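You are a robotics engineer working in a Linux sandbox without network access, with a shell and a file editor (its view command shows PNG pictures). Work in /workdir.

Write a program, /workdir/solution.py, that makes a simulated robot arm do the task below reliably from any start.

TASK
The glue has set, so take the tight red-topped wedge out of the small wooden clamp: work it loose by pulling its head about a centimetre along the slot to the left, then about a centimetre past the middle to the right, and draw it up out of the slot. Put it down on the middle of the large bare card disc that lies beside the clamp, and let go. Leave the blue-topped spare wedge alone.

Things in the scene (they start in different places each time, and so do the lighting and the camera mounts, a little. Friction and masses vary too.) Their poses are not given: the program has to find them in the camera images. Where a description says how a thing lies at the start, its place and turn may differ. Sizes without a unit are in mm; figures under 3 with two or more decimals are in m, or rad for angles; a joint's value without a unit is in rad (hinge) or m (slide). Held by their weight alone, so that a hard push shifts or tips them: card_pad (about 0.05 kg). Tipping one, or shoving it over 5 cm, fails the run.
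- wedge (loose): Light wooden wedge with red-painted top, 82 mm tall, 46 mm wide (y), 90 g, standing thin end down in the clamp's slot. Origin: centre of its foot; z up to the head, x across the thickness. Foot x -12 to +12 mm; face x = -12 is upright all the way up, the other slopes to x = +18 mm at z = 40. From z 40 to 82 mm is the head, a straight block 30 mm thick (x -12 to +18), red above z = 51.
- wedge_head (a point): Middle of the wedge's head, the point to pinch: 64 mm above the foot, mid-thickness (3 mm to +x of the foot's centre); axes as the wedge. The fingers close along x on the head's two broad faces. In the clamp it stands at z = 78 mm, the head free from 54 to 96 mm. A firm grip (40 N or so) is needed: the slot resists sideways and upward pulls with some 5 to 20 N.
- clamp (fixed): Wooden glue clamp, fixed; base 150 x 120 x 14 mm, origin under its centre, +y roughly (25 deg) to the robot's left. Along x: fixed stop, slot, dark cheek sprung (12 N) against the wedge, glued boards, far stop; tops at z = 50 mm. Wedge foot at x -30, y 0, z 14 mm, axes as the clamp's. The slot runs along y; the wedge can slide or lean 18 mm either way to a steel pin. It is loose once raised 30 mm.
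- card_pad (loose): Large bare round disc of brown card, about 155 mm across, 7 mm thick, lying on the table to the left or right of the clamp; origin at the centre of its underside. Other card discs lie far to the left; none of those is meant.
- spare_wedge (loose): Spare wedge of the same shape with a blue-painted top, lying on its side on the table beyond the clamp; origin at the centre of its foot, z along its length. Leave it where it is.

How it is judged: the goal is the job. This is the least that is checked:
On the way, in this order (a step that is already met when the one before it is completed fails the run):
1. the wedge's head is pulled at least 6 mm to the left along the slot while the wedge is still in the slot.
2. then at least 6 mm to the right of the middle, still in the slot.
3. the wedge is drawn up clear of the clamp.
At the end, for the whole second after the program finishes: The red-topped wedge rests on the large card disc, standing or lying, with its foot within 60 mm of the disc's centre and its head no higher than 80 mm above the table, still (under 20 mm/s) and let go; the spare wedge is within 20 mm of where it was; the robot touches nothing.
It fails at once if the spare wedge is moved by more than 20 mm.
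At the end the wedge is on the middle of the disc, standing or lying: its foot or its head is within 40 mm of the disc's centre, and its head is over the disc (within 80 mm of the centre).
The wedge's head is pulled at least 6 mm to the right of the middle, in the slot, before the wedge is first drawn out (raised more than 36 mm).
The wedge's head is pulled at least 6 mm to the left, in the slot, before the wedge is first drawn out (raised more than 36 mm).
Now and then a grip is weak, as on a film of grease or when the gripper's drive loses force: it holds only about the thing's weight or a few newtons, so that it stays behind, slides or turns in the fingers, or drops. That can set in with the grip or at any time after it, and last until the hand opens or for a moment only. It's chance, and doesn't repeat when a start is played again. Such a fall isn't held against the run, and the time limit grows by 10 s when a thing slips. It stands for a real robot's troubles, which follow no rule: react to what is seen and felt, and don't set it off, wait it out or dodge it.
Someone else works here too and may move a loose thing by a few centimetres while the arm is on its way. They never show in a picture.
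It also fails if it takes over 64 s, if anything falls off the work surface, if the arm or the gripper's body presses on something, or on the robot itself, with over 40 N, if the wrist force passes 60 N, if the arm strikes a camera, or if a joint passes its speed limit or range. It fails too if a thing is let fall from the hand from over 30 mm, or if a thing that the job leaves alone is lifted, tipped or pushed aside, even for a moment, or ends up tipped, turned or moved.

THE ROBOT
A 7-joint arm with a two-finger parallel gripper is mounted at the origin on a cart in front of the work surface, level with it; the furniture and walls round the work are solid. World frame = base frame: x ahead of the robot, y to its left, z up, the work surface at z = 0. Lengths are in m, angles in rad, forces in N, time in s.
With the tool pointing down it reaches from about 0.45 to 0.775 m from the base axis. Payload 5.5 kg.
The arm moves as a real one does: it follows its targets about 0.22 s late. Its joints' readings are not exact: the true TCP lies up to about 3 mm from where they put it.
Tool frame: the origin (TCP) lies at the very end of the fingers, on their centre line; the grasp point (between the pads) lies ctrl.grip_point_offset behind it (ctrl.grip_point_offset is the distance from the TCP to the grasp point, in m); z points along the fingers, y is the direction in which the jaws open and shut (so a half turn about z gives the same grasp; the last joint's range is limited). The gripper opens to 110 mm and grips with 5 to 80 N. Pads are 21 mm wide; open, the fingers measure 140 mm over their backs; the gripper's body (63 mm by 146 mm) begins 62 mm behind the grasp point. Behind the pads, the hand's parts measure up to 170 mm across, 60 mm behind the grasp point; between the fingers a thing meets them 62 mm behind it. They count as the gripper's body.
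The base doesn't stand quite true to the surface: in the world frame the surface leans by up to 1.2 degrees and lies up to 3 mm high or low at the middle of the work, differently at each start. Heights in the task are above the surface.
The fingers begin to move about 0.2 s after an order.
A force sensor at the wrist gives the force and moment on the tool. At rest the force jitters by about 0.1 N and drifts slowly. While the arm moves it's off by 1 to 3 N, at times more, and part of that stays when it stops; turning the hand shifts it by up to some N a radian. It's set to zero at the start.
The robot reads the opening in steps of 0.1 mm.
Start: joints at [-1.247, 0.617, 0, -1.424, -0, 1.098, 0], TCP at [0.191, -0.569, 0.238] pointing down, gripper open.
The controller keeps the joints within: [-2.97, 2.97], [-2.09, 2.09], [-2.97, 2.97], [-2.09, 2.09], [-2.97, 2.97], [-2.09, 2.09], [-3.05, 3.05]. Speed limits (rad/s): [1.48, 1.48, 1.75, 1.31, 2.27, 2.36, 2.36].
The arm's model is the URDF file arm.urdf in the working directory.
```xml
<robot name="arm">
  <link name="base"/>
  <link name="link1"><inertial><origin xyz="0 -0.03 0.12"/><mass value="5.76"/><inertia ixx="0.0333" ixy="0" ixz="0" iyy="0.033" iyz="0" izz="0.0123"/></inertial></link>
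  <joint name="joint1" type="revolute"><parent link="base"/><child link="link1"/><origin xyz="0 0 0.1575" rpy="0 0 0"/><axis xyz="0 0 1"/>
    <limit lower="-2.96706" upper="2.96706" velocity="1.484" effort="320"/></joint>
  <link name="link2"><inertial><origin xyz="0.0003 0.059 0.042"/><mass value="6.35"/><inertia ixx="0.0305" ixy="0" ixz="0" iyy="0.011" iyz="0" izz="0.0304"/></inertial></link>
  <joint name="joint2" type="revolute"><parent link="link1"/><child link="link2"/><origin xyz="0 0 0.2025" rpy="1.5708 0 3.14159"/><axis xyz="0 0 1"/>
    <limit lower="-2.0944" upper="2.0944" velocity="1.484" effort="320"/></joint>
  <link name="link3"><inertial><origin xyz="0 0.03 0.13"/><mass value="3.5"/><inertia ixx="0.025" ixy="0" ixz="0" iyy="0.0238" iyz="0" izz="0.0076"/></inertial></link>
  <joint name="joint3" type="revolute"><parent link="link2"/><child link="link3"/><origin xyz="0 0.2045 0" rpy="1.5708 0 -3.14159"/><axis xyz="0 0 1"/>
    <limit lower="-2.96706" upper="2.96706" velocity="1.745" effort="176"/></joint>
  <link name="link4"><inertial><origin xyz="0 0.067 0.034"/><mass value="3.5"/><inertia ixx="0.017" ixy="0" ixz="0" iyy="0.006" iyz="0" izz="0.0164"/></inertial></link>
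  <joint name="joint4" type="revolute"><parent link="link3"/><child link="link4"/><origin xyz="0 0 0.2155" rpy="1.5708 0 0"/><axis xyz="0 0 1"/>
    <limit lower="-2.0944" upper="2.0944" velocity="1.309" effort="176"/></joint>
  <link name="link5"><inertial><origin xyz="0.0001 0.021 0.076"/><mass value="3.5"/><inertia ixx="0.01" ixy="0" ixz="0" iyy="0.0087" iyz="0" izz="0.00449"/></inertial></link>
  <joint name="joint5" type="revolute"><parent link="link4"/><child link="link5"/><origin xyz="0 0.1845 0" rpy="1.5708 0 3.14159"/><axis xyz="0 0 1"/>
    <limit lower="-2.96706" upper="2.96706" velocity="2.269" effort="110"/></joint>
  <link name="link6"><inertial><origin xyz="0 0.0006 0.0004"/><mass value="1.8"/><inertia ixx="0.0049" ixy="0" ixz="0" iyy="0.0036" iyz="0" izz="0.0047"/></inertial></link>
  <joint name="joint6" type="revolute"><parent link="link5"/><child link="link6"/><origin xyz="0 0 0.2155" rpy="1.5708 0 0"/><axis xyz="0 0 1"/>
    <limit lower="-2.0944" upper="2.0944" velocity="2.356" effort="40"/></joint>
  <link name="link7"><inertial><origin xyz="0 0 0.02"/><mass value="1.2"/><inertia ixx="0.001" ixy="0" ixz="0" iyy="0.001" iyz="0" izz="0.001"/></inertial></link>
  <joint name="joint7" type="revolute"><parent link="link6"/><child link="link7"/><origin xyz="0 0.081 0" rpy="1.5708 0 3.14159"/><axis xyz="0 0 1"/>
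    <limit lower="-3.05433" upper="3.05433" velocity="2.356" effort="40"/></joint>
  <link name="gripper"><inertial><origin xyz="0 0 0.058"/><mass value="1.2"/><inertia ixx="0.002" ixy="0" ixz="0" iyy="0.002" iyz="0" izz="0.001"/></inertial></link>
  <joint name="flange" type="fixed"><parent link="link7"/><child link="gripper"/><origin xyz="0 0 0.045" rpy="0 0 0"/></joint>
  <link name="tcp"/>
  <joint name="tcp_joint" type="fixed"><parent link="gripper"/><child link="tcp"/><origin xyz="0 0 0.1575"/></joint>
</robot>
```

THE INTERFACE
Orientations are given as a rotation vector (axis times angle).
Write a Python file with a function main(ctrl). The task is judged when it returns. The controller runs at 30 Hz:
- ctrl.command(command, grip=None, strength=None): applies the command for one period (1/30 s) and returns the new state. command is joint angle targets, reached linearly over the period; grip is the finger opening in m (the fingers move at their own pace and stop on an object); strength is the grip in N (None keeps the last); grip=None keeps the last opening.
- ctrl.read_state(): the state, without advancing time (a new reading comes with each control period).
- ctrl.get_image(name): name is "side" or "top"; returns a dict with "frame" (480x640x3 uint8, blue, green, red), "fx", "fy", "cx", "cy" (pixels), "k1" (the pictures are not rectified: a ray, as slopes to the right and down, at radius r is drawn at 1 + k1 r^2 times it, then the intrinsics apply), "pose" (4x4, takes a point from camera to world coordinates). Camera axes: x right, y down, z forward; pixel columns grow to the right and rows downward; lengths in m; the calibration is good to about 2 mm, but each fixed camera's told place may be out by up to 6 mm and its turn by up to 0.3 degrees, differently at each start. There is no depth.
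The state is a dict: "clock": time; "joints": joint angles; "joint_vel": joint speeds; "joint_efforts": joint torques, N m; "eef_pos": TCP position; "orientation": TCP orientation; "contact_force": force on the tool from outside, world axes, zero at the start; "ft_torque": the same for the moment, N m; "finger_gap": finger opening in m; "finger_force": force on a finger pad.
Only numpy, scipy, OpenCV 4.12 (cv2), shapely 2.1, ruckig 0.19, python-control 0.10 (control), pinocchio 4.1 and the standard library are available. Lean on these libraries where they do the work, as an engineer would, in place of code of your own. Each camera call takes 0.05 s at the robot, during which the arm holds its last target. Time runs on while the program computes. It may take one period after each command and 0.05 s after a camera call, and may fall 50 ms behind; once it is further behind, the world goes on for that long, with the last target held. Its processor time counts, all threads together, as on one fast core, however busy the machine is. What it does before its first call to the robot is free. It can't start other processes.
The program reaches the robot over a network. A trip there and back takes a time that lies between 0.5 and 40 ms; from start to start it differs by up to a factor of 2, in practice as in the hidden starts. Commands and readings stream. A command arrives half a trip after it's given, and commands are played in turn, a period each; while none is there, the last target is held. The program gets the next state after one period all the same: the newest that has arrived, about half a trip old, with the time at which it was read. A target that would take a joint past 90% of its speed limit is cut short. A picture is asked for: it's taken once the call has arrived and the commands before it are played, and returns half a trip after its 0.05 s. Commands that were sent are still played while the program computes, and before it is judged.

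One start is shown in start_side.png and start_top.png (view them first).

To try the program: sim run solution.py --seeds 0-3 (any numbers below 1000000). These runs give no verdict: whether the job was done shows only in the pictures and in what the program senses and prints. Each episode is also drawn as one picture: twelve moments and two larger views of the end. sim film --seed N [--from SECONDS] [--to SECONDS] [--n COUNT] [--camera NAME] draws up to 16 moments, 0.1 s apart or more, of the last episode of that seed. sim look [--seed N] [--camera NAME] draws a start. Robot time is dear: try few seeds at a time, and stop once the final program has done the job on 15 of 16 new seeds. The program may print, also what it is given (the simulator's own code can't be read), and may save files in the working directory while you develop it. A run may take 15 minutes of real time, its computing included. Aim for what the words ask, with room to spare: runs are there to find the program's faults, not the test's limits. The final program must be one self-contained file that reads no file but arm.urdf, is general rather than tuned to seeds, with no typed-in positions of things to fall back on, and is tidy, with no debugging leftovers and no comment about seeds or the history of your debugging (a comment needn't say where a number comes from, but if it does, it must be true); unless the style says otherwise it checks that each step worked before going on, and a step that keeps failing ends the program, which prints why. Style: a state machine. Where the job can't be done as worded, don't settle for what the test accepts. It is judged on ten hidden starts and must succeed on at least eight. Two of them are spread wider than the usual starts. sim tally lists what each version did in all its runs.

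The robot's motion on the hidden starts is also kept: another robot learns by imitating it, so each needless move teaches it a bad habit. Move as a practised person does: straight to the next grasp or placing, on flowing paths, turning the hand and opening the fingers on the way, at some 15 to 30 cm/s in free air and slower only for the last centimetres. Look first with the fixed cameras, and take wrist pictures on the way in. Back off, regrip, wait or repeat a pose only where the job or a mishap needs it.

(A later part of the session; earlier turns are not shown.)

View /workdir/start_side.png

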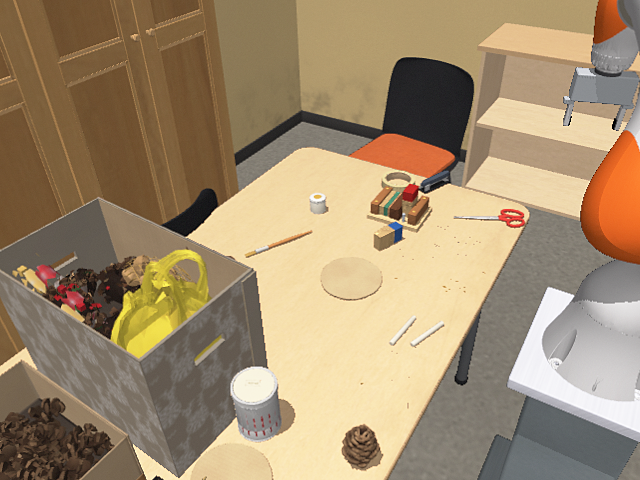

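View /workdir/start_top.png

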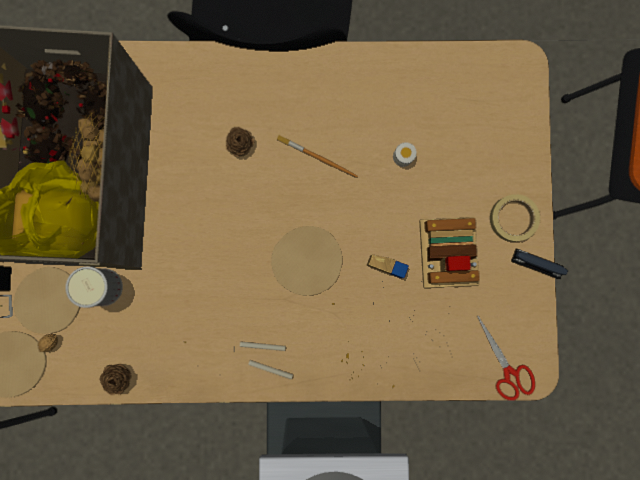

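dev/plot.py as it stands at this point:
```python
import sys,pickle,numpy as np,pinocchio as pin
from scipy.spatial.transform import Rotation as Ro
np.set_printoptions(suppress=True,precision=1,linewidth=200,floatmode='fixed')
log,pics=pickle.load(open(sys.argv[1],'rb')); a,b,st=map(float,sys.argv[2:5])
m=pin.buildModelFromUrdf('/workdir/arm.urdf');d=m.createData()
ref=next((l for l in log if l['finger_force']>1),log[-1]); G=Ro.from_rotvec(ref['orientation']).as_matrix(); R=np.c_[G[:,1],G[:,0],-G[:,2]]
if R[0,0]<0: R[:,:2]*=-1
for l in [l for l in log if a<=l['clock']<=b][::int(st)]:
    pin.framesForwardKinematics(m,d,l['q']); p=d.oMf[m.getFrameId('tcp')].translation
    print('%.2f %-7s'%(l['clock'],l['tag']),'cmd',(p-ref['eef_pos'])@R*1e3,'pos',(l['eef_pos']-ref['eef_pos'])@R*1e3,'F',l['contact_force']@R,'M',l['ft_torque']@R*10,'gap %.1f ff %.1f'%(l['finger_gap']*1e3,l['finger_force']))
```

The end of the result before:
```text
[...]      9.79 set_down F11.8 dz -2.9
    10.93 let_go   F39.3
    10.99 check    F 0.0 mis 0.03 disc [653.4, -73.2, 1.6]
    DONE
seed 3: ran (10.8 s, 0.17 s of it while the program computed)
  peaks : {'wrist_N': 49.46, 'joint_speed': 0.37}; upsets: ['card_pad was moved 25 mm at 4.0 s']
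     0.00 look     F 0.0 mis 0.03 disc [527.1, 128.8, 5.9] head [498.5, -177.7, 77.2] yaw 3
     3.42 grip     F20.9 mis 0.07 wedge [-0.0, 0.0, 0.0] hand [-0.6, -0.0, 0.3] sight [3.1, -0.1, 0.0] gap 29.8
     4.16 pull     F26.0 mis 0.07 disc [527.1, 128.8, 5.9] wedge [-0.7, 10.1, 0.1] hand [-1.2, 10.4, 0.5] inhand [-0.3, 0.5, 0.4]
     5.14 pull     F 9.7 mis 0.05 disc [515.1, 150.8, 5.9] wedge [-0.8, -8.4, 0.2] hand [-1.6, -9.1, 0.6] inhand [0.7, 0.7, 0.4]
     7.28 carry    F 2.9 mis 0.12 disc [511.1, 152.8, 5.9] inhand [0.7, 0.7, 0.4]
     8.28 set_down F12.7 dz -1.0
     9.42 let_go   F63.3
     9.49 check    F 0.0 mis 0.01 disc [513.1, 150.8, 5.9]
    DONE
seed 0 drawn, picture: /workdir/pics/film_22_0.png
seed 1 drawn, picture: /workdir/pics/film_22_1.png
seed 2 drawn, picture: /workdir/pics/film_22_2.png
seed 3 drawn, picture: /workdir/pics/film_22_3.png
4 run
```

```bash
cd /workdir; python3 dev/plot.py data/run_0.pkl 3.5 6.3 1;  python3 dev/plot.py data/run_0.pkl 7.2 9.3 1
```

```text
3.51 reach   cmd [ 0.5  0.1 -0.2] pos [ 0.8 -1.8 18.2] F [ 0.5  1.0 -1.9] M [ 0.2 -0.0 -0.1] gap 66.0 ff 0.0
3.54 reach   cmd [ 0.5  0.1 -0.4] pos [ 0.7 -1.3 14.5] F [ 0.5  0.2 -2.3] M [ 0.1 -0.1  0.0] gap 66.0 ff 0.0
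3.58 reach   cmd [ 0.5  0.1 -0.5] pos [ 0.7 -0.9 11.3] F [ 0.3 -0.0 -1.4] M [ 0.1 -0.1  0.0] gap 66.0 ff 0.0
3.61 grip    cmd [ 0.5  0.1 -0.5] pos [ 0.7 -0.7  8.7] F [-0.1  0.2 -2.4] M [-0.1 -0.1 -0.1] gap 66.0 ff 0.0
3.64 grip    cmd [ 0.5  0.1 -0.5] pos [ 0.6 -0.5  6.5] F [-0.2 -0.3 -2.1] M [-0.1 -0.2 -0.0] gap 66.0 ff 0.0
3.67 grip    cmd [ 0.5  0.1 -0.5] pos [ 0.5 -0.3  4.8] F [-0.4 -0.1 -1.0] M [ 0.0 -0.1 -0.1] gap 66.0 ff 0.0
3.71 grip    cmd [ 0.5  0.1 -0.5] pos [ 0.5 -0.2  3.5] F [ 0.2 -0.3 -0.7] M [-0.0 -0.1 -0.0] gap 66.0 ff 0.0
3.74 grip    cmd [ 0.5  0.1 -0.5] pos [ 0.5 -0.2  2.5] F [-0.1 -0.1 -0.9] M [ 0.1 -0.1 -0.0] gap 66.0 ff 0.0
3.77 grip    cmd [ 0.5  0.1 -0.5] pos [ 0.5 -0.1  1.7] F [ 0.3 -0.3 -0.4] M [-0.2 -0.2  0.0] gap 66.0 ff 0.0
3.81 grip    cmd [ 0.5  0.1 -0.5] pos [ 0.5 -0.0  1.2] F [ 0.3 -0.2 -0.6] M [-0.2 -0.1 -0.1] gap 64.5 ff 0.0
3.84 grip    cmd [ 0.5  0.1 -0.5] pos [ 0.5 -0.0  0.8] F [ 0.2 -0.1 -0.2] M [-0.1 -0.1 -0.0] gap 56.9 ff 0.0
3.88 grip    cmd [ 0.5  0.1 -0.5] pos [0.5 0.0 0.4] F [ 0.2 -0.1 -0.1] M [-0.1 -0.1 -0.0] gap 46.1 ff 0.0
3.91 grip    cmd [ 0.5  0.1 -0.5] pos [0.5 0.0 0.2] F [ 0.3  0.1 -0.3] M [-0.1 -0.2  0.0] gap 33.8 ff 0.0
3.94 grip    cmd [ 0.5  0.1 -0.5] pos [0.0 0.0 0.0] F [-12.3   0.6   7.4] M [ 1.4 24.7  0.3] gap 30.6 ff 5.9
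3.98 grip    cmd [ 0.5  0.1 -0.5] pos [-0.3  0.0 -0.1] F [-9.7 -0.9 17.3] M [-3.2 23.5  0.8] gap 29.8 ff 45.0
4.08 pull    cmd [ 0.4  0.1 -0.4] pos [-0.2  0.0 -0.2] F [-13.8  -2.0  24.5] M [-4.1 28.7  0.7] gap 29.8 ff 45.0
4.11 pull    cmd [ 0.4  0.3 -0.4] pos [-0.2  0.0 -0.2] F [-14.0  -2.0  25.6] M [-4.4 29.4  0.8] gap 29.8 ff 45.0
4.14 pull    cmd [ 0.3  0.9 -0.4] pos [-0.2  0.0 -0.2] F [-14.2  -2.4  26.2] M [-4.6 29.7  0.8] gap 29.8 ff 45.0
4.17 pull    cmd [ 0.2  1.9 -0.3] pos [-0.2  0.0 -0.2] F [-14.0  -2.7  26.3] M [-5.5 29.4  0.7] gap 29.8 ff 45.0
4.21 pull    cmd [ 0.2  3.2 -0.3] pos [-0.3  0.1 -0.2] F [-13.5  -3.9  26.1] M [-7.9 28.3  0.8] gap 29.8 ff 45.0
4.24 pull    cmd [ 0.1  4.5 -0.2] pos [-0.3  0.1 -0.2] F [-12.8  -6.7  26.4] M [-13.4  27.1   1.0] gap 29.8 ff 45.0
4.28 pull    cmd [ 0.0  5.8 -0.2] pos [-0.3  0.3 -0.2] F [-12.1 -10.5  27.9] M [-21.5  26.2   1.4] gap 29.8 ff 45.0
4.31 pull    cmd [-0.0  7.2 -0.2] pos [-0.3  0.6 -0.2] F [-11.6 -10.9  26.0] M [-22.0  25.4   1.2] gap 29.8 ff 45.0
4.34 pull    cmd [-0.1  8.5 -0.1] pos [-0.3  1.1 -0.1] F [-11.9 -10.8  24.8] M [-21.1  25.2   1.3] gap 29.8 ff 45.0
4.38 pull    cmd [-0.1  9.8 -0.1] pos [-0.4  1.9 -0.1] F [-12.1  -9.9  24.1] M [-20.4  25.0   1.2] gap 29.8 ff 45.0
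4.41 pull    cmd [-0.2 10.8 -0.1] pos [-0.4  2.9 -0.1] F [-12.1  -9.4  23.2] M [-19.7  25.0   1.2] gap 29.8 ff 45.0
4.44 pull    cmd [-0.3 11.3 -0.0] pos [-0.5  3.9 -0.1] F [-11.3  -9.4  22.3] M [-19.0  24.8   1.2] gap 29.8 ff 45.0
4.47 pull    cmd [-0.3 11.6 -0.0] pos [-0.6  5.0 -0.1] F [-11.3  -8.4  21.4] M [-18.4  24.8   1.1] gap 29.8 ff 45.0
4.51 pull    cmd [-0.4 11.6  0.0] pos [-0.7  6.0 -0.1] F [-10.8  -8.8  20.3] M [-18.4  23.4   1.4] gap 29.8 ff 45.0
4.54 pull    cmd [-0.4 11.6  0.1] pos [-0.7  7.1 -0.0] F [-10.0  -7.7  18.2] M [-17.3  21.4   1.5] gap 29.8 ff 45.0
4.58 pull    cmd [-0.5 11.6  0.1] pos [-0.7  8.0 -0.0] F [-9.3 -7.6 16.1] M [-16.7  19.7   1.6] gap 29.8 ff 45.0
4.61 pull    cmd [-0.5 11.6  0.1] pos [-0.8  8.7 -0.0] F [-8.7 -7.3 14.7] M [-16.1  17.9   1.8] gap 29.8 ff 45.0
4.64 pull    cmd [-0.6 11.6  0.1] pos [-0.8  9.3 -0.0] F [-7.7 -7.2 12.7] M [-15.6  16.2   2.1] gap 29.8 ff 45.0
4.67 pull    cmd [-0.6 11.6  0.1] pos [-0.8  9.7  0.0] F [-7.2 -7.0 10.9] M [-14.8  14.5   2.1] gap 29.8 ff 45.0
4.78 pull    cmd [-0.6 11.5  0.2] pos [-0.9 10.6  0.0] F [-4.9 -6.3  6.2] M [-13.2   9.8   2.5] gap 29.8 ff 45.0
4.81 pull    cmd [-0.7 11.2  0.2] pos [-0.9 10.7  0.0] F [-4.4 -6.0  4.9] M [-12.6   8.7   2.5] gap 29.8 ff 45.0
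4.84 pull    cmd [-0.7 10.6  0.2] pos [-0.9 10.9  0.0] F [-3.9 -5.5  4.1] M [-12.2   7.7   2.6] gap 29.8 ff 45.0
4.88 pull    cmd [-0.7  9.5  0.2] pos [-0.9 10.9  0.0] F [-3.4 -5.4  3.0] M [-11.7   6.9   2.7] gap 29.8 ff 45.0
4.91 pull    cmd [-0.7  8.2  0.2] pos [-0.9 10.9  0.1] F [-2.8 -4.5  1.9] M [-10.1   6.0   2.7] gap 29.8 ff 45.0
4.94 pull    cmd [-0.7  6.9  0.2] pos [-0.8 10.8  0.1] F [-2.2 -1.8  0.4] M [-5.2  4.8  2.5] gap 29.8 ff 45.0
4.97 pull    cmd [-0.7  5.5  0.2] pos [-0.8 10.7  0.1] F [-2.4  1.3 -0.0] M [2.5 5.4 2.2] gap 29.8 ff 45.0
5.01 pull    cmd [-0.8  4.2  0.2] pos [-0.9 10.4  0.1] F [-2.5  4.1  0.3] M [9.0 6.3 1.4] gap 29.8 ff 45.0
5.04 pull    cmd [-0.8  2.8  0.2] pos [-0.9  9.9  0.1] F [-2.4  4.5  0.6] M [10.2  6.1  1.1] gap 29.8 ff 45.0
5.08 pull    cmd [-0.8  1.5  0.2] pos [-0.9  9.2  0.2] F [-2.1  4.3  0.5] M [10.2  6.0  1.1] gap 29.8 ff 45.0
5.11 pull    cmd [-0.8  0.1  0.2] pos [-0.9  8.3  0.2] F [-2.8  4.4  0.5] M [10.3  6.0  1.2] gap 29.8 ff 45.0
5.14 pull    cmd [-0.8 -1.2  0.2] pos [-0.9  7.3  0.2] F [-2.6  4.0 -0.1] M [10.3  5.7  1.2] gap 29.8 ff 45.0
5.17 pull    cmd [-0.8 -2.6  0.2] pos [-0.9  6.2  0.2] F [-2.1  3.7  0.8] M [10.4  5.7  1.2] gap 29.8 ff 45.0
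5.21 pull    cmd [-0.8 -3.9  0.2] pos [-0.9  5.0  0.2] F [-1.8  4.1  0.8] M [10.4  5.4  1.3] gap 29.8 ff 45.0
5.24 pull    cmd [-0.8 -5.3  0.2] pos [-0.9  3.8  0.2] F [-1.4  4.4  0.9] M [10.6  5.3  1.2] gap 29.8 ff 45.0
5.28 pull    cmd [-0.9 -6.6  0.2] pos [-0.9  2.5  0.2] F [-1.8  4.3  0.8] M [10.5  5.5  1.4] gap 29.8 ff 45.0
5.31 pull    cmd [-0.9 -7.9  0.2] pos [-0.9  1.2  0.2] F [-1.5  4.5  0.2] M [10.4  5.9  1.3] gap 29.8 ff 45.0
5.34 pull    cmd [-0.9 -8.9  0.2] pos [-0.9 -0.1  0.2] F [-2.3  4.8  0.8] M [10.4  6.1  1.3] gap 29.8 ff 45.0
5.38 pull    cmd [-0.9 -9.5  0.2] pos [-0.9 -1.4  0.2] F [-2.3  4.9  1.1] M [10.5  5.9  1.4] gap 29.8 ff 45.0
5.41 pull    cmd [-0.9 -9.8  0.2] pos [-0.9 -2.7  0.2] F [-2.3  4.9  0.4] M [10.5  5.6  1.5] gap 29.8 ff 45.0
5.44 pull    cmd [-0.9 -9.8  0.2] pos [-0.9 -3.9  0.2] F [-1.8  4.1  1.2] M [10.3  5.4  1.5] gap 29.8 ff 45.0
5.47 pull    cmd [-0.9 -9.8  0.2] pos [-0.9 -5.0  0.3] F [-1.4  4.4  1.1] M [10.6  4.5  1.5] gap 29.8 ff 45.0
5.51 pull    cmd [-0.9 -9.8  0.2] pos [-0.9 -6.0  0.3] F [-0.9  4.1  0.8] M [10.9  3.8  1.5] gap 29.8 ff 45.0
5.54 pull    cmd [-0.9 -9.8  0.2] pos [-0.9 -6.8  0.3] F [-0.7  4.5  0.9] M [10.9  3.5  1.6] gap 29.8 ff 45.0
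5.58 pull    cmd [-0.9 -9.8  0.2] pos [-0.9 -7.4  0.3] F [-0.8  4.7  1.0] M [11.2  3.3  1.7] gap 29.8 ff 45.0
5.61 pull    cmd [-0.9 -9.8  0.2] pos [-0.9 -7.9  0.3] F [-0.8  5.0  0.9] M [11.3  3.3  1.5] gap 29.8 ff 45.0
5.71 draw    cmd [-0.9 -9.8  0.3] pos [-0.9 -8.8  0.3] F [0.0 4.7 0.7] M [11.4  2.6  1.6] gap 29.8 ff 45.0
5.74 draw    cmd [-0.9 -9.8  0.5] pos [-0.9 -9.0  0.3] F [0.1 5.0 0.9] M [11.5  2.5  1.6] gap 29.8 ff 45.0
5.78 draw    cmd [-0.9 -9.8  1.1] pos [-0.9 -9.1  0.3] F [-0.0  5.0  0.6] M [11.5  2.3  1.5] gap 29.8 ff 45.0
5.81 draw    cmd [-0.9 -9.8  2.1] pos [-0.9 -9.2  0.3] F [ 0.2  5.3 -0.5] M [11.4  1.9  1.5] gap 29.8 ff 45.0
5.84 draw    cmd [-0.9 -9.8  3.6] pos [-0.9 -9.2  0.4] F [ 0.9  4.5 -2.7] M [10.2  0.8  1.4] gap 29.8 ff 45.0
5.88 draw    cmd [-0.9 -9.8  5.5] pos [-0.9 -9.3  0.5] F [ 1.4  3.3 -4.3] M [ 7.5 -0.6  1.7] gap 29.8 ff 45.0
5.91 draw    cmd [-0.9 -9.8  7.9] pos [-0.9 -9.5  0.8] F [ 2.1  1.8 -5.2] M [ 4.5 -2.0  1.9] gap 29.8 ff 45.0
5.94 draw    cmd [-1.0 -9.8 10.7] pos [-0.9 -9.6  1.3] F [ 2.7  0.9 -5.6] M [ 2.3 -3.0  2.1] gap 29.8 ff 45.0
5.97 draw    cmd [-1.0 -9.8 14.0] pos [-0.9 -9.7  2.1] F [ 2.7  0.2 -5.3] M [ 1.1 -3.4  2.2] gap 29.8 ff 45.0
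6.01 draw    cmd [-1.0 -9.8 17.7] pos [-0.9 -9.7  3.2] F [ 2.5  0.7 -5.7] M [ 0.6 -3.7  2.3] gap 29.8 ff 45.0
6.04 draw    cmd [-1.0 -9.8 21.8] pos [-0.9 -9.8  4.7] F [ 2.9  0.1 -5.5] M [ 0.2 -3.9  2.3] gap 29.8 ff 45.0
6.08 draw    cmd [-1.0 -9.8 26.4] pos [-0.9 -9.8  6.5] F [ 2.3  0.6 -5.9] M [ 0.3 -4.2  2.3] gap 29.8 ff 45.0
6.11 draw    cmd [-1.0 -9.8 31.4] pos [-0.9 -9.8  8.7] F [ 2.5  0.3 -5.7] M [ 0.2 -4.3  2.1] gap 29.8 ff 45.0
6.14 draw    cmd [-1.0 -9.8 36.9] pos [-0.9 -9.8 11.3] F [ 2.0 -0.0 -5.3] M [ 0.1 -4.5  2.2] gap 29.8 ff 45.0
6.17 draw    cmd [ -0.9 -10.0  42.9] pos [-0.9 -9.8 14.3] F [ 2.0 -0.4 -4.7] M [ 0.1 -4.4  2.1] gap 29.8 ff 45.0
6.21 draw    cmd [ -0.1 -11.5  49.0] pos [-0.9 -9.8 17.8] F [ 1.8 -0.8 -5.2] M [ 0.1 -4.5  2.1] gap 29.8 ff 45.0
6.24 draw    cmd [  1.5 -14.7  54.7] pos [-0.9 -9.8 21.7] F [ 1.0 -0.3 -5.1] M [ 0.2 -3.9  1.9] gap 29.8 ff 45.0
6.28 draw    cmd [  3.9 -19.4  59.7] pos [-0.8 -9.9 26.0] F [-0.2  0.4 -4.5] M [ 0.8 -1.8  1.7] gap 29.8 ff 45.0
7.21 carry   cmd [ 112.5 -231.7   58.3] pos [  91.3 -187.5   73.6] F [ 0.0 -0.5 -0.1] M [-0.5 -0.4 -0.0] gap 29.8 ff 45.0
7.24 carry   cmd [ 114.6 -235.8   54.6] pos [  94.9 -194.8   71.9] F [ 0.7 -0.1 -1.6] M [-0.5 -0.5 -0.0] gap 29.8 ff 45.0
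7.28 carry   cmd [ 116.2 -239.0   50.7] pos [  98.4 -201.6   69.9] F [ 0.6 -1.5 -1.1] M [-0.7 -0.6 -0.0] gap 29.8 ff 45.0
7.31 carry   cmd [ 117.5 -241.5   46.7] pos [ 101.6 -208.1   67.6] F [ 0.7 -0.5 -0.2] M [-0.8 -0.4 -0.0] gap 29.8 ff 45.0
7.34 carry   cmd [ 118.5 -243.3   42.7] pos [ 104.6 -214.1   65.0] F [ 2.3 -1.2 -0.1] M [-0.8 -0.5 -0.0] gap 29.8 ff 45.0
7.38 carry   cmd [ 119.1 -244.5   38.9] pos [ 107.2 -219.5   62.1] F [ 1.1 -0.9 -0.4] M [-0.9 -0.5  0.1] gap 29.8 ff 45.0
7.41 carry   cmd [ 119.5 -245.2   35.4] pos [ 109.6 -224.3   59.0] F [ 0.0 -0.6 -0.3] M [-0.9 -0.6 -0.0] gap 29.8 ff 45.0
7.44 carry   cmd [ 119.7 -245.6   32.3] pos [ 111.7 -228.6   55.7] F [-0.1 -0.5 -1.1] M [-1.0 -0.7 -0.1] gap 29.8 ff 45.0
7.47 carry   cmd [ 119.7 -245.8   29.2] pos [ 113.4 -232.2   52.3] F [ 0.3 -0.8 -0.7] M [-0.9 -0.6 -0.1] gap 29.8 ff 45.0
7.58 set_down cmd [ 119.8 -245.7   26.1] pos [ 116.9 -239.7   42.0] F [ 0.9 -0.4 -2.9] M [-0.7 -0.5 -0.0] gap 29.8 ff 45.0
7.61 set_down cmd [ 120.2 -245.3   22.9] pos [ 117.6 -241.2   39.2] F [ 0.2 -0.7 -2.4] M [-0.6 -0.2  0.0] gap 29.8 ff 45.0
7.64 set_down cmd [ 120.9 -244.6   19.4] pos [ 118.1 -242.3   36.7] F [ 0.2 -0.8 -1.6] M [-0.4 -0.2 -0.1] gap 29.8 ff 45.0
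7.67 set_down cmd [ 121.8 -243.6   15.8] pos [ 118.6 -243.2   34.3] F [-0.6 -0.7 -1.1] M [-0.4 -0.1  0.0] gap 29.8 ff 45.0
7.71 set_down cmd [ 122.3 -243.1   12.1] pos [ 119.0 -243.7   31.9] F [-0.4  0.0 -0.9] M [-0.3 -0.2  0.0] gap 29.8 ff 45.0
7.74 set_down cmd [ 122.6 -242.8    8.5] pos [ 119.4 -244.0   29.3] F [-0.4 -0.1 -0.5] M [-0.3 -0.0 -0.0] gap 29.8 ff 45.0
7.78 set_down cmd [ 122.7 -242.6    5.3] pos [ 120.0 -244.1   26.5] F [-0.2  0.1 -0.7] M [-0.1 -0.0 -0.1] gap 29.8 ff 45.0
7.81 set_down cmd [ 122.8 -242.6    2.7] pos [ 120.5 -243.9   23.6] F [ 0.5  0.4 -0.9] M [-0.0 -0.2 -0.0] gap 29.8 ff 45.0
7.84 set_down cmd [ 122.9 -242.5    0.6] pos [ 120.9 -243.8   20.5] F [ 0.5  0.3 -0.5] M [-0.0 -0.2  0.1] gap 29.8 ff 45.0
7.88 set_down cmd [ 122.9 -242.5   -0.8] pos [ 121.4 -243.6   17.3] F [ 0.2  0.7 -0.5] M [-0.0 -0.2 -0.0] gap 29.8 ff 45.0
7.91 set_down cmd [ 122.9 -242.5   -1.9] pos [ 121.7 -243.4   14.2] F [-0.1  1.1 -0.8] M [ 0.1 -0.4 -0.1] gap 29.8 ff 45.0
7.94 set_down cmd [ 122.9 -242.5   -2.8] pos [ 121.9 -243.2   11.3] F [-0.2  0.0 -1.0] M [-0.3 -0.1 -0.0] gap 30.0 ff 6.0
7.97 set_down cmd [ 122.9 -242.5   -3.6] pos [ 122.1 -243.0    8.7] F [-0.2 -0.3 -1.7] M [-0.0 -0.0 -0.0] gap 30.0 ff 6.0
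8.01 set_down cmd [ 122.9 -242.5   -4.4] pos [ 122.3 -242.9    6.3] F [-0.0 -0.3 -1.8] M [ 0.1 -0.1 -0.0] gap 30.0 ff 6.0
8.04 set_down cmd [ 122.9 -242.5   -5.3] pos [ 122.4 -242.8    4.3] F [ 0.1  0.4 -1.8] M [ 0.2 -0.3 -0.1] gap 30.0 ff 6.0
8.07 set_down cmd [ 122.9 -242.5   -6.1] pos [ 122.5 -242.7    2.5] F [ 0.0  0.8 -1.6] M [ 0.1 -0.2 -0.0] gap 30.0 ff 6.0
8.11 set_down cmd [ 122.9 -242.5   -6.9] pos [ 122.6 -242.7    0.9] F [ 0.2  0.1 -1.1] M [ 0.1 -0.2 -0.0] gap 30.0 ff 6.0
8.14 set_down cmd [ 122.9 -242.5   -7.8] pos [ 122.7 -242.6   -0.5] F [-0.3 -0.2 -1.2] M [-0.0 -0.1  0.1] gap 30.0 ff 6.0
8.18 set_down cmd [ 122.9 -242.5   -8.6] pos [ 122.7 -242.6   -1.8] F [-0.4  0.2 -1.2] M [-0.0 -0.1  0.0] gap 30.0 ff 6.0
8.21 set_down cmd [ 122.9 -242.5   -9.4] pos [ 122.7 -242.6   -2.9] F [-0.7 -0.0 -0.7] M [-0.1 -0.0  0.1] gap 30.0 ff 6.0
8.24 set_down cmd [ 122.9 -242.5  -10.3] pos [ 122.8 -242.6   -4.0] F [-0.0 -0.2 -0.7] M [-0.1  0.1 -0.1] gap 30.0 ff 6.0
8.28 set_down cmd [ 122.9 -242.5  -11.1] pos [ 122.8 -242.5   -5.0] F [ 0.1  0.0 -1.0] M [-0.1  0.0  0.0] gap 30.0 ff 6.0
8.31 set_down cmd [ 122.9 -242.5  -11.9] pos [ 122.8 -242.5   -6.0] F [-0.1 -0.3 -0.8] M [ 0.0 -0.0 -0.0] gap 30.0 ff 6.0
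8.34 set_down cmd [ 122.9 -242.5  -12.8] pos [ 122.8 -242.5   -6.9] F [ 0.0 -0.5 -0.3] M [-0.0 -0.0 -0.0] gap 30.0 ff 6.0
8.38 set_down cmd [ 122.9 -242.5  -13.6] pos [ 122.8 -242.5   -7.8] F [ 0.1 -0.6 -1.1] M [-0.2  0.0  0.1] gap 30.0 ff 6.0
8.41 set_down cmd [ 122.9 -242.5  -14.4] pos [ 122.8 -242.5   -8.7] F [-0.1 -0.1 -0.9] M [ 0.0 -0.0  0.0] gap 30.0 ff 6.0
8.44 set_down cmd [ 122.9 -242.5  -15.3] pos [ 122.8 -242.5   -9.6] F [-0.2 -0.3 -0.9] M [-0.0 -0.1 -0.0] gap 30.0 ff 6.0
8.47 set_down cmd [ 122.9 -242.5  -16.1] pos [ 122.9 -242.5  -10.4] F [ 0.1 -0.2 -0.8] M [ 0.0 -0.2 -0.0] gap 30.0 ff 6.0
8.51 set_down cmd [ 122.9 -242.5  -16.9] pos [ 122.9 -242.5  -11.3] F [-0.1  0.8 -1.1] M [ 0.1 -0.1 -0.2] gap 30.0 ff 6.0
8.54 set_down cmd [ 122.9 -242.5  -17.8] pos [ 122.9 -242.5  -12.1] F [ 0.4  0.3 10.2] M [ 0.2 -0.2  0.2] gap 30.0 ff 6.0
8.57 set_down cmd [ 122.9 -242.5  -12.1] pos [ 123.1 -242.5  -12.8] F [-0.0  0.0 11.0] M [0.3 1.9 0.1] gap 30.1 ff 6.0
8.61 let_go  cmd [ 122.9 -242.5  -12.1] pos [ 123.2 -242.5  -13.4] F [-5.9  0.3 47.3] M [ 1.8 20.3 -0.4] gap 29.8 ff 44.9
8.64 let_go  cmd [ 122.9 -242.5  -12.1] pos [ 123.3 -242.5  -13.4] F [-10.2   0.5  51.6] M [ 1.8 27.0 -0.4] gap 29.8 ff 44.9
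8.68 let_go  cmd [ 122.9 -242.5  -12.1] pos [ 123.3 -242.5  -13.3] F [-7.1  0.3 34.2] M [ 1.2 18.9 -0.4] gap 29.8 ff 44.9
8.71 let_go  cmd [ 122.9 -242.5  -12.1] pos [ 123.2 -242.5  -13.2] F [-4.1  0.0 20.3] M [ 0.6 11.6 -0.4] gap 29.8 ff 44.9
8.74 let_go  cmd [ 122.9 -242.5  -12.1] pos [ 123.2 -242.5  -13.1] F [-1.2 -0.0  8.6] M [ 0.1  4.3 -0.2] gap 29.8 ff 44.9
8.78 let_go  cmd [ 122.9 -242.5  -12.1] pos [ 123.1 -242.5  -13.0] F [ 1.1 -0.1  0.0] M [-0.1 -0.9  0.1] gap 29.8 ff 44.9
8.81 let_go  cmd [ 122.9 -242.5  -12.1] pos [ 123.0 -242.5  -13.0] F [ 0.1 -0.0 -0.5] M [-0.1 -0.2  0.1] gap 31.5 ff 0.0
8.84 let_go  cmd [ 122.9 -242.5  -12.1] pos [ 122.9 -242.5  -12.8] F [-0.1  0.0 -0.2] M [-0.1 -0.0 -0.0] gap 38.9 ff 0.0
8.88 let_go  cmd [ 122.9 -242.5  -12.1] pos [ 122.9 -242.5  -12.7] F [ 0.0 -0.1 -0.4] M [-0.0 -0.1 -0.1] gap 49.7 ff 0.0
8.91 let_go  cmd [ 122.9 -242.5  -11.9] pos [ 122.9 -242.5  -12.6] F [ 0.1 -0.1 -0.1] M [ 0.0 -0.1  0.0] gap 58.0 ff 0.0
8.94 let_go  cmd [ 122.9 -242.5  -11.3] pos [ 122.9 -242.5  -12.5] F [-0.0 -0.2 -0.1] M [-0.1 -0.0 -0.0] gap 62.0 ff 0.0
8.97 let_go  cmd [ 122.9 -242.5  -10.2] pos [ 122.9 -242.5  -12.4] F [ 0.2 -0.4 -0.1] M [-0.1 -0.1  0.1] gap 64.0 ff 0.0
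9.01 let_go  cmd [ 122.9 -242.5   -8.4] pos [ 122.9 -242.5  -12.2] F [ 0.0 -0.2 -0.1] M [-0.2 -0.1  0.0] gap 65.0 ff 0.0
9.04 let_go  cmd [ 122.9 -242.5   -6.1] pos [ 122.9 -242.5  -12.0] F [-0.1 -0.4 -0.3] M [-0.2 -0.0 -0.0] gap 65.6 ff 0.0
9.07 let_go  cmd [ 122.9 -242.5   -3.2] pos [ 122.9 -242.5  -11.7] F [-0.0 -0.6 -0.5] M [-0.3 -0.1  0.0] gap 65.8 ff 0.0
9.11 let_go  cmd [ 122.9 -242.5    0.4] pos [ 122.8 -242.5  -11.0] F [-0.2 -0.4 -0.9] M [-0.2 -0.1 -0.0] gap 65.9 ff 0.0
9.14 let_go  cmd [ 122.9 -242.5    4.6] pos [ 122.8 -242.5  -10.1] F [ 0.3  0.1 -0.7] M [-0.0 -0.1  0.0] gap 65.9 ff 0.0
9.18 let_go  cmd [ 122.9 -242.5    9.3] pos [ 122.8 -242.5   -8.8] F [ 0.1 -0.0 -0.9] M [-0.1 -0.1 -0.0] gap 66.0 ff 0.0
9.21 let_go  cmd [ 122.9 -242.5   14.6] pos [ 122.8 -242.5   -7.0] F [-0.2 -0.8 -1.7] M [-0.0 -0.1  0.0] gap 66.0 ff 0.0
9.24 let_go  cmd [ 122.8 -242.5   20.1] pos [ 122.8 -242.5   -4.7] F [ 0.0  0.2 -1.5] M [-0.1  0.0 -0.0] gap 66.0 ff 0.0
9.28 let_go  cmd [ 122.8 -242.5   25.7] pos [ 122.8 -242.5   -1.9] F [ 0.2  0.0 -0.7] M [-0.0 -0.1 -0.1] gap 66.0 ff 0.0
```

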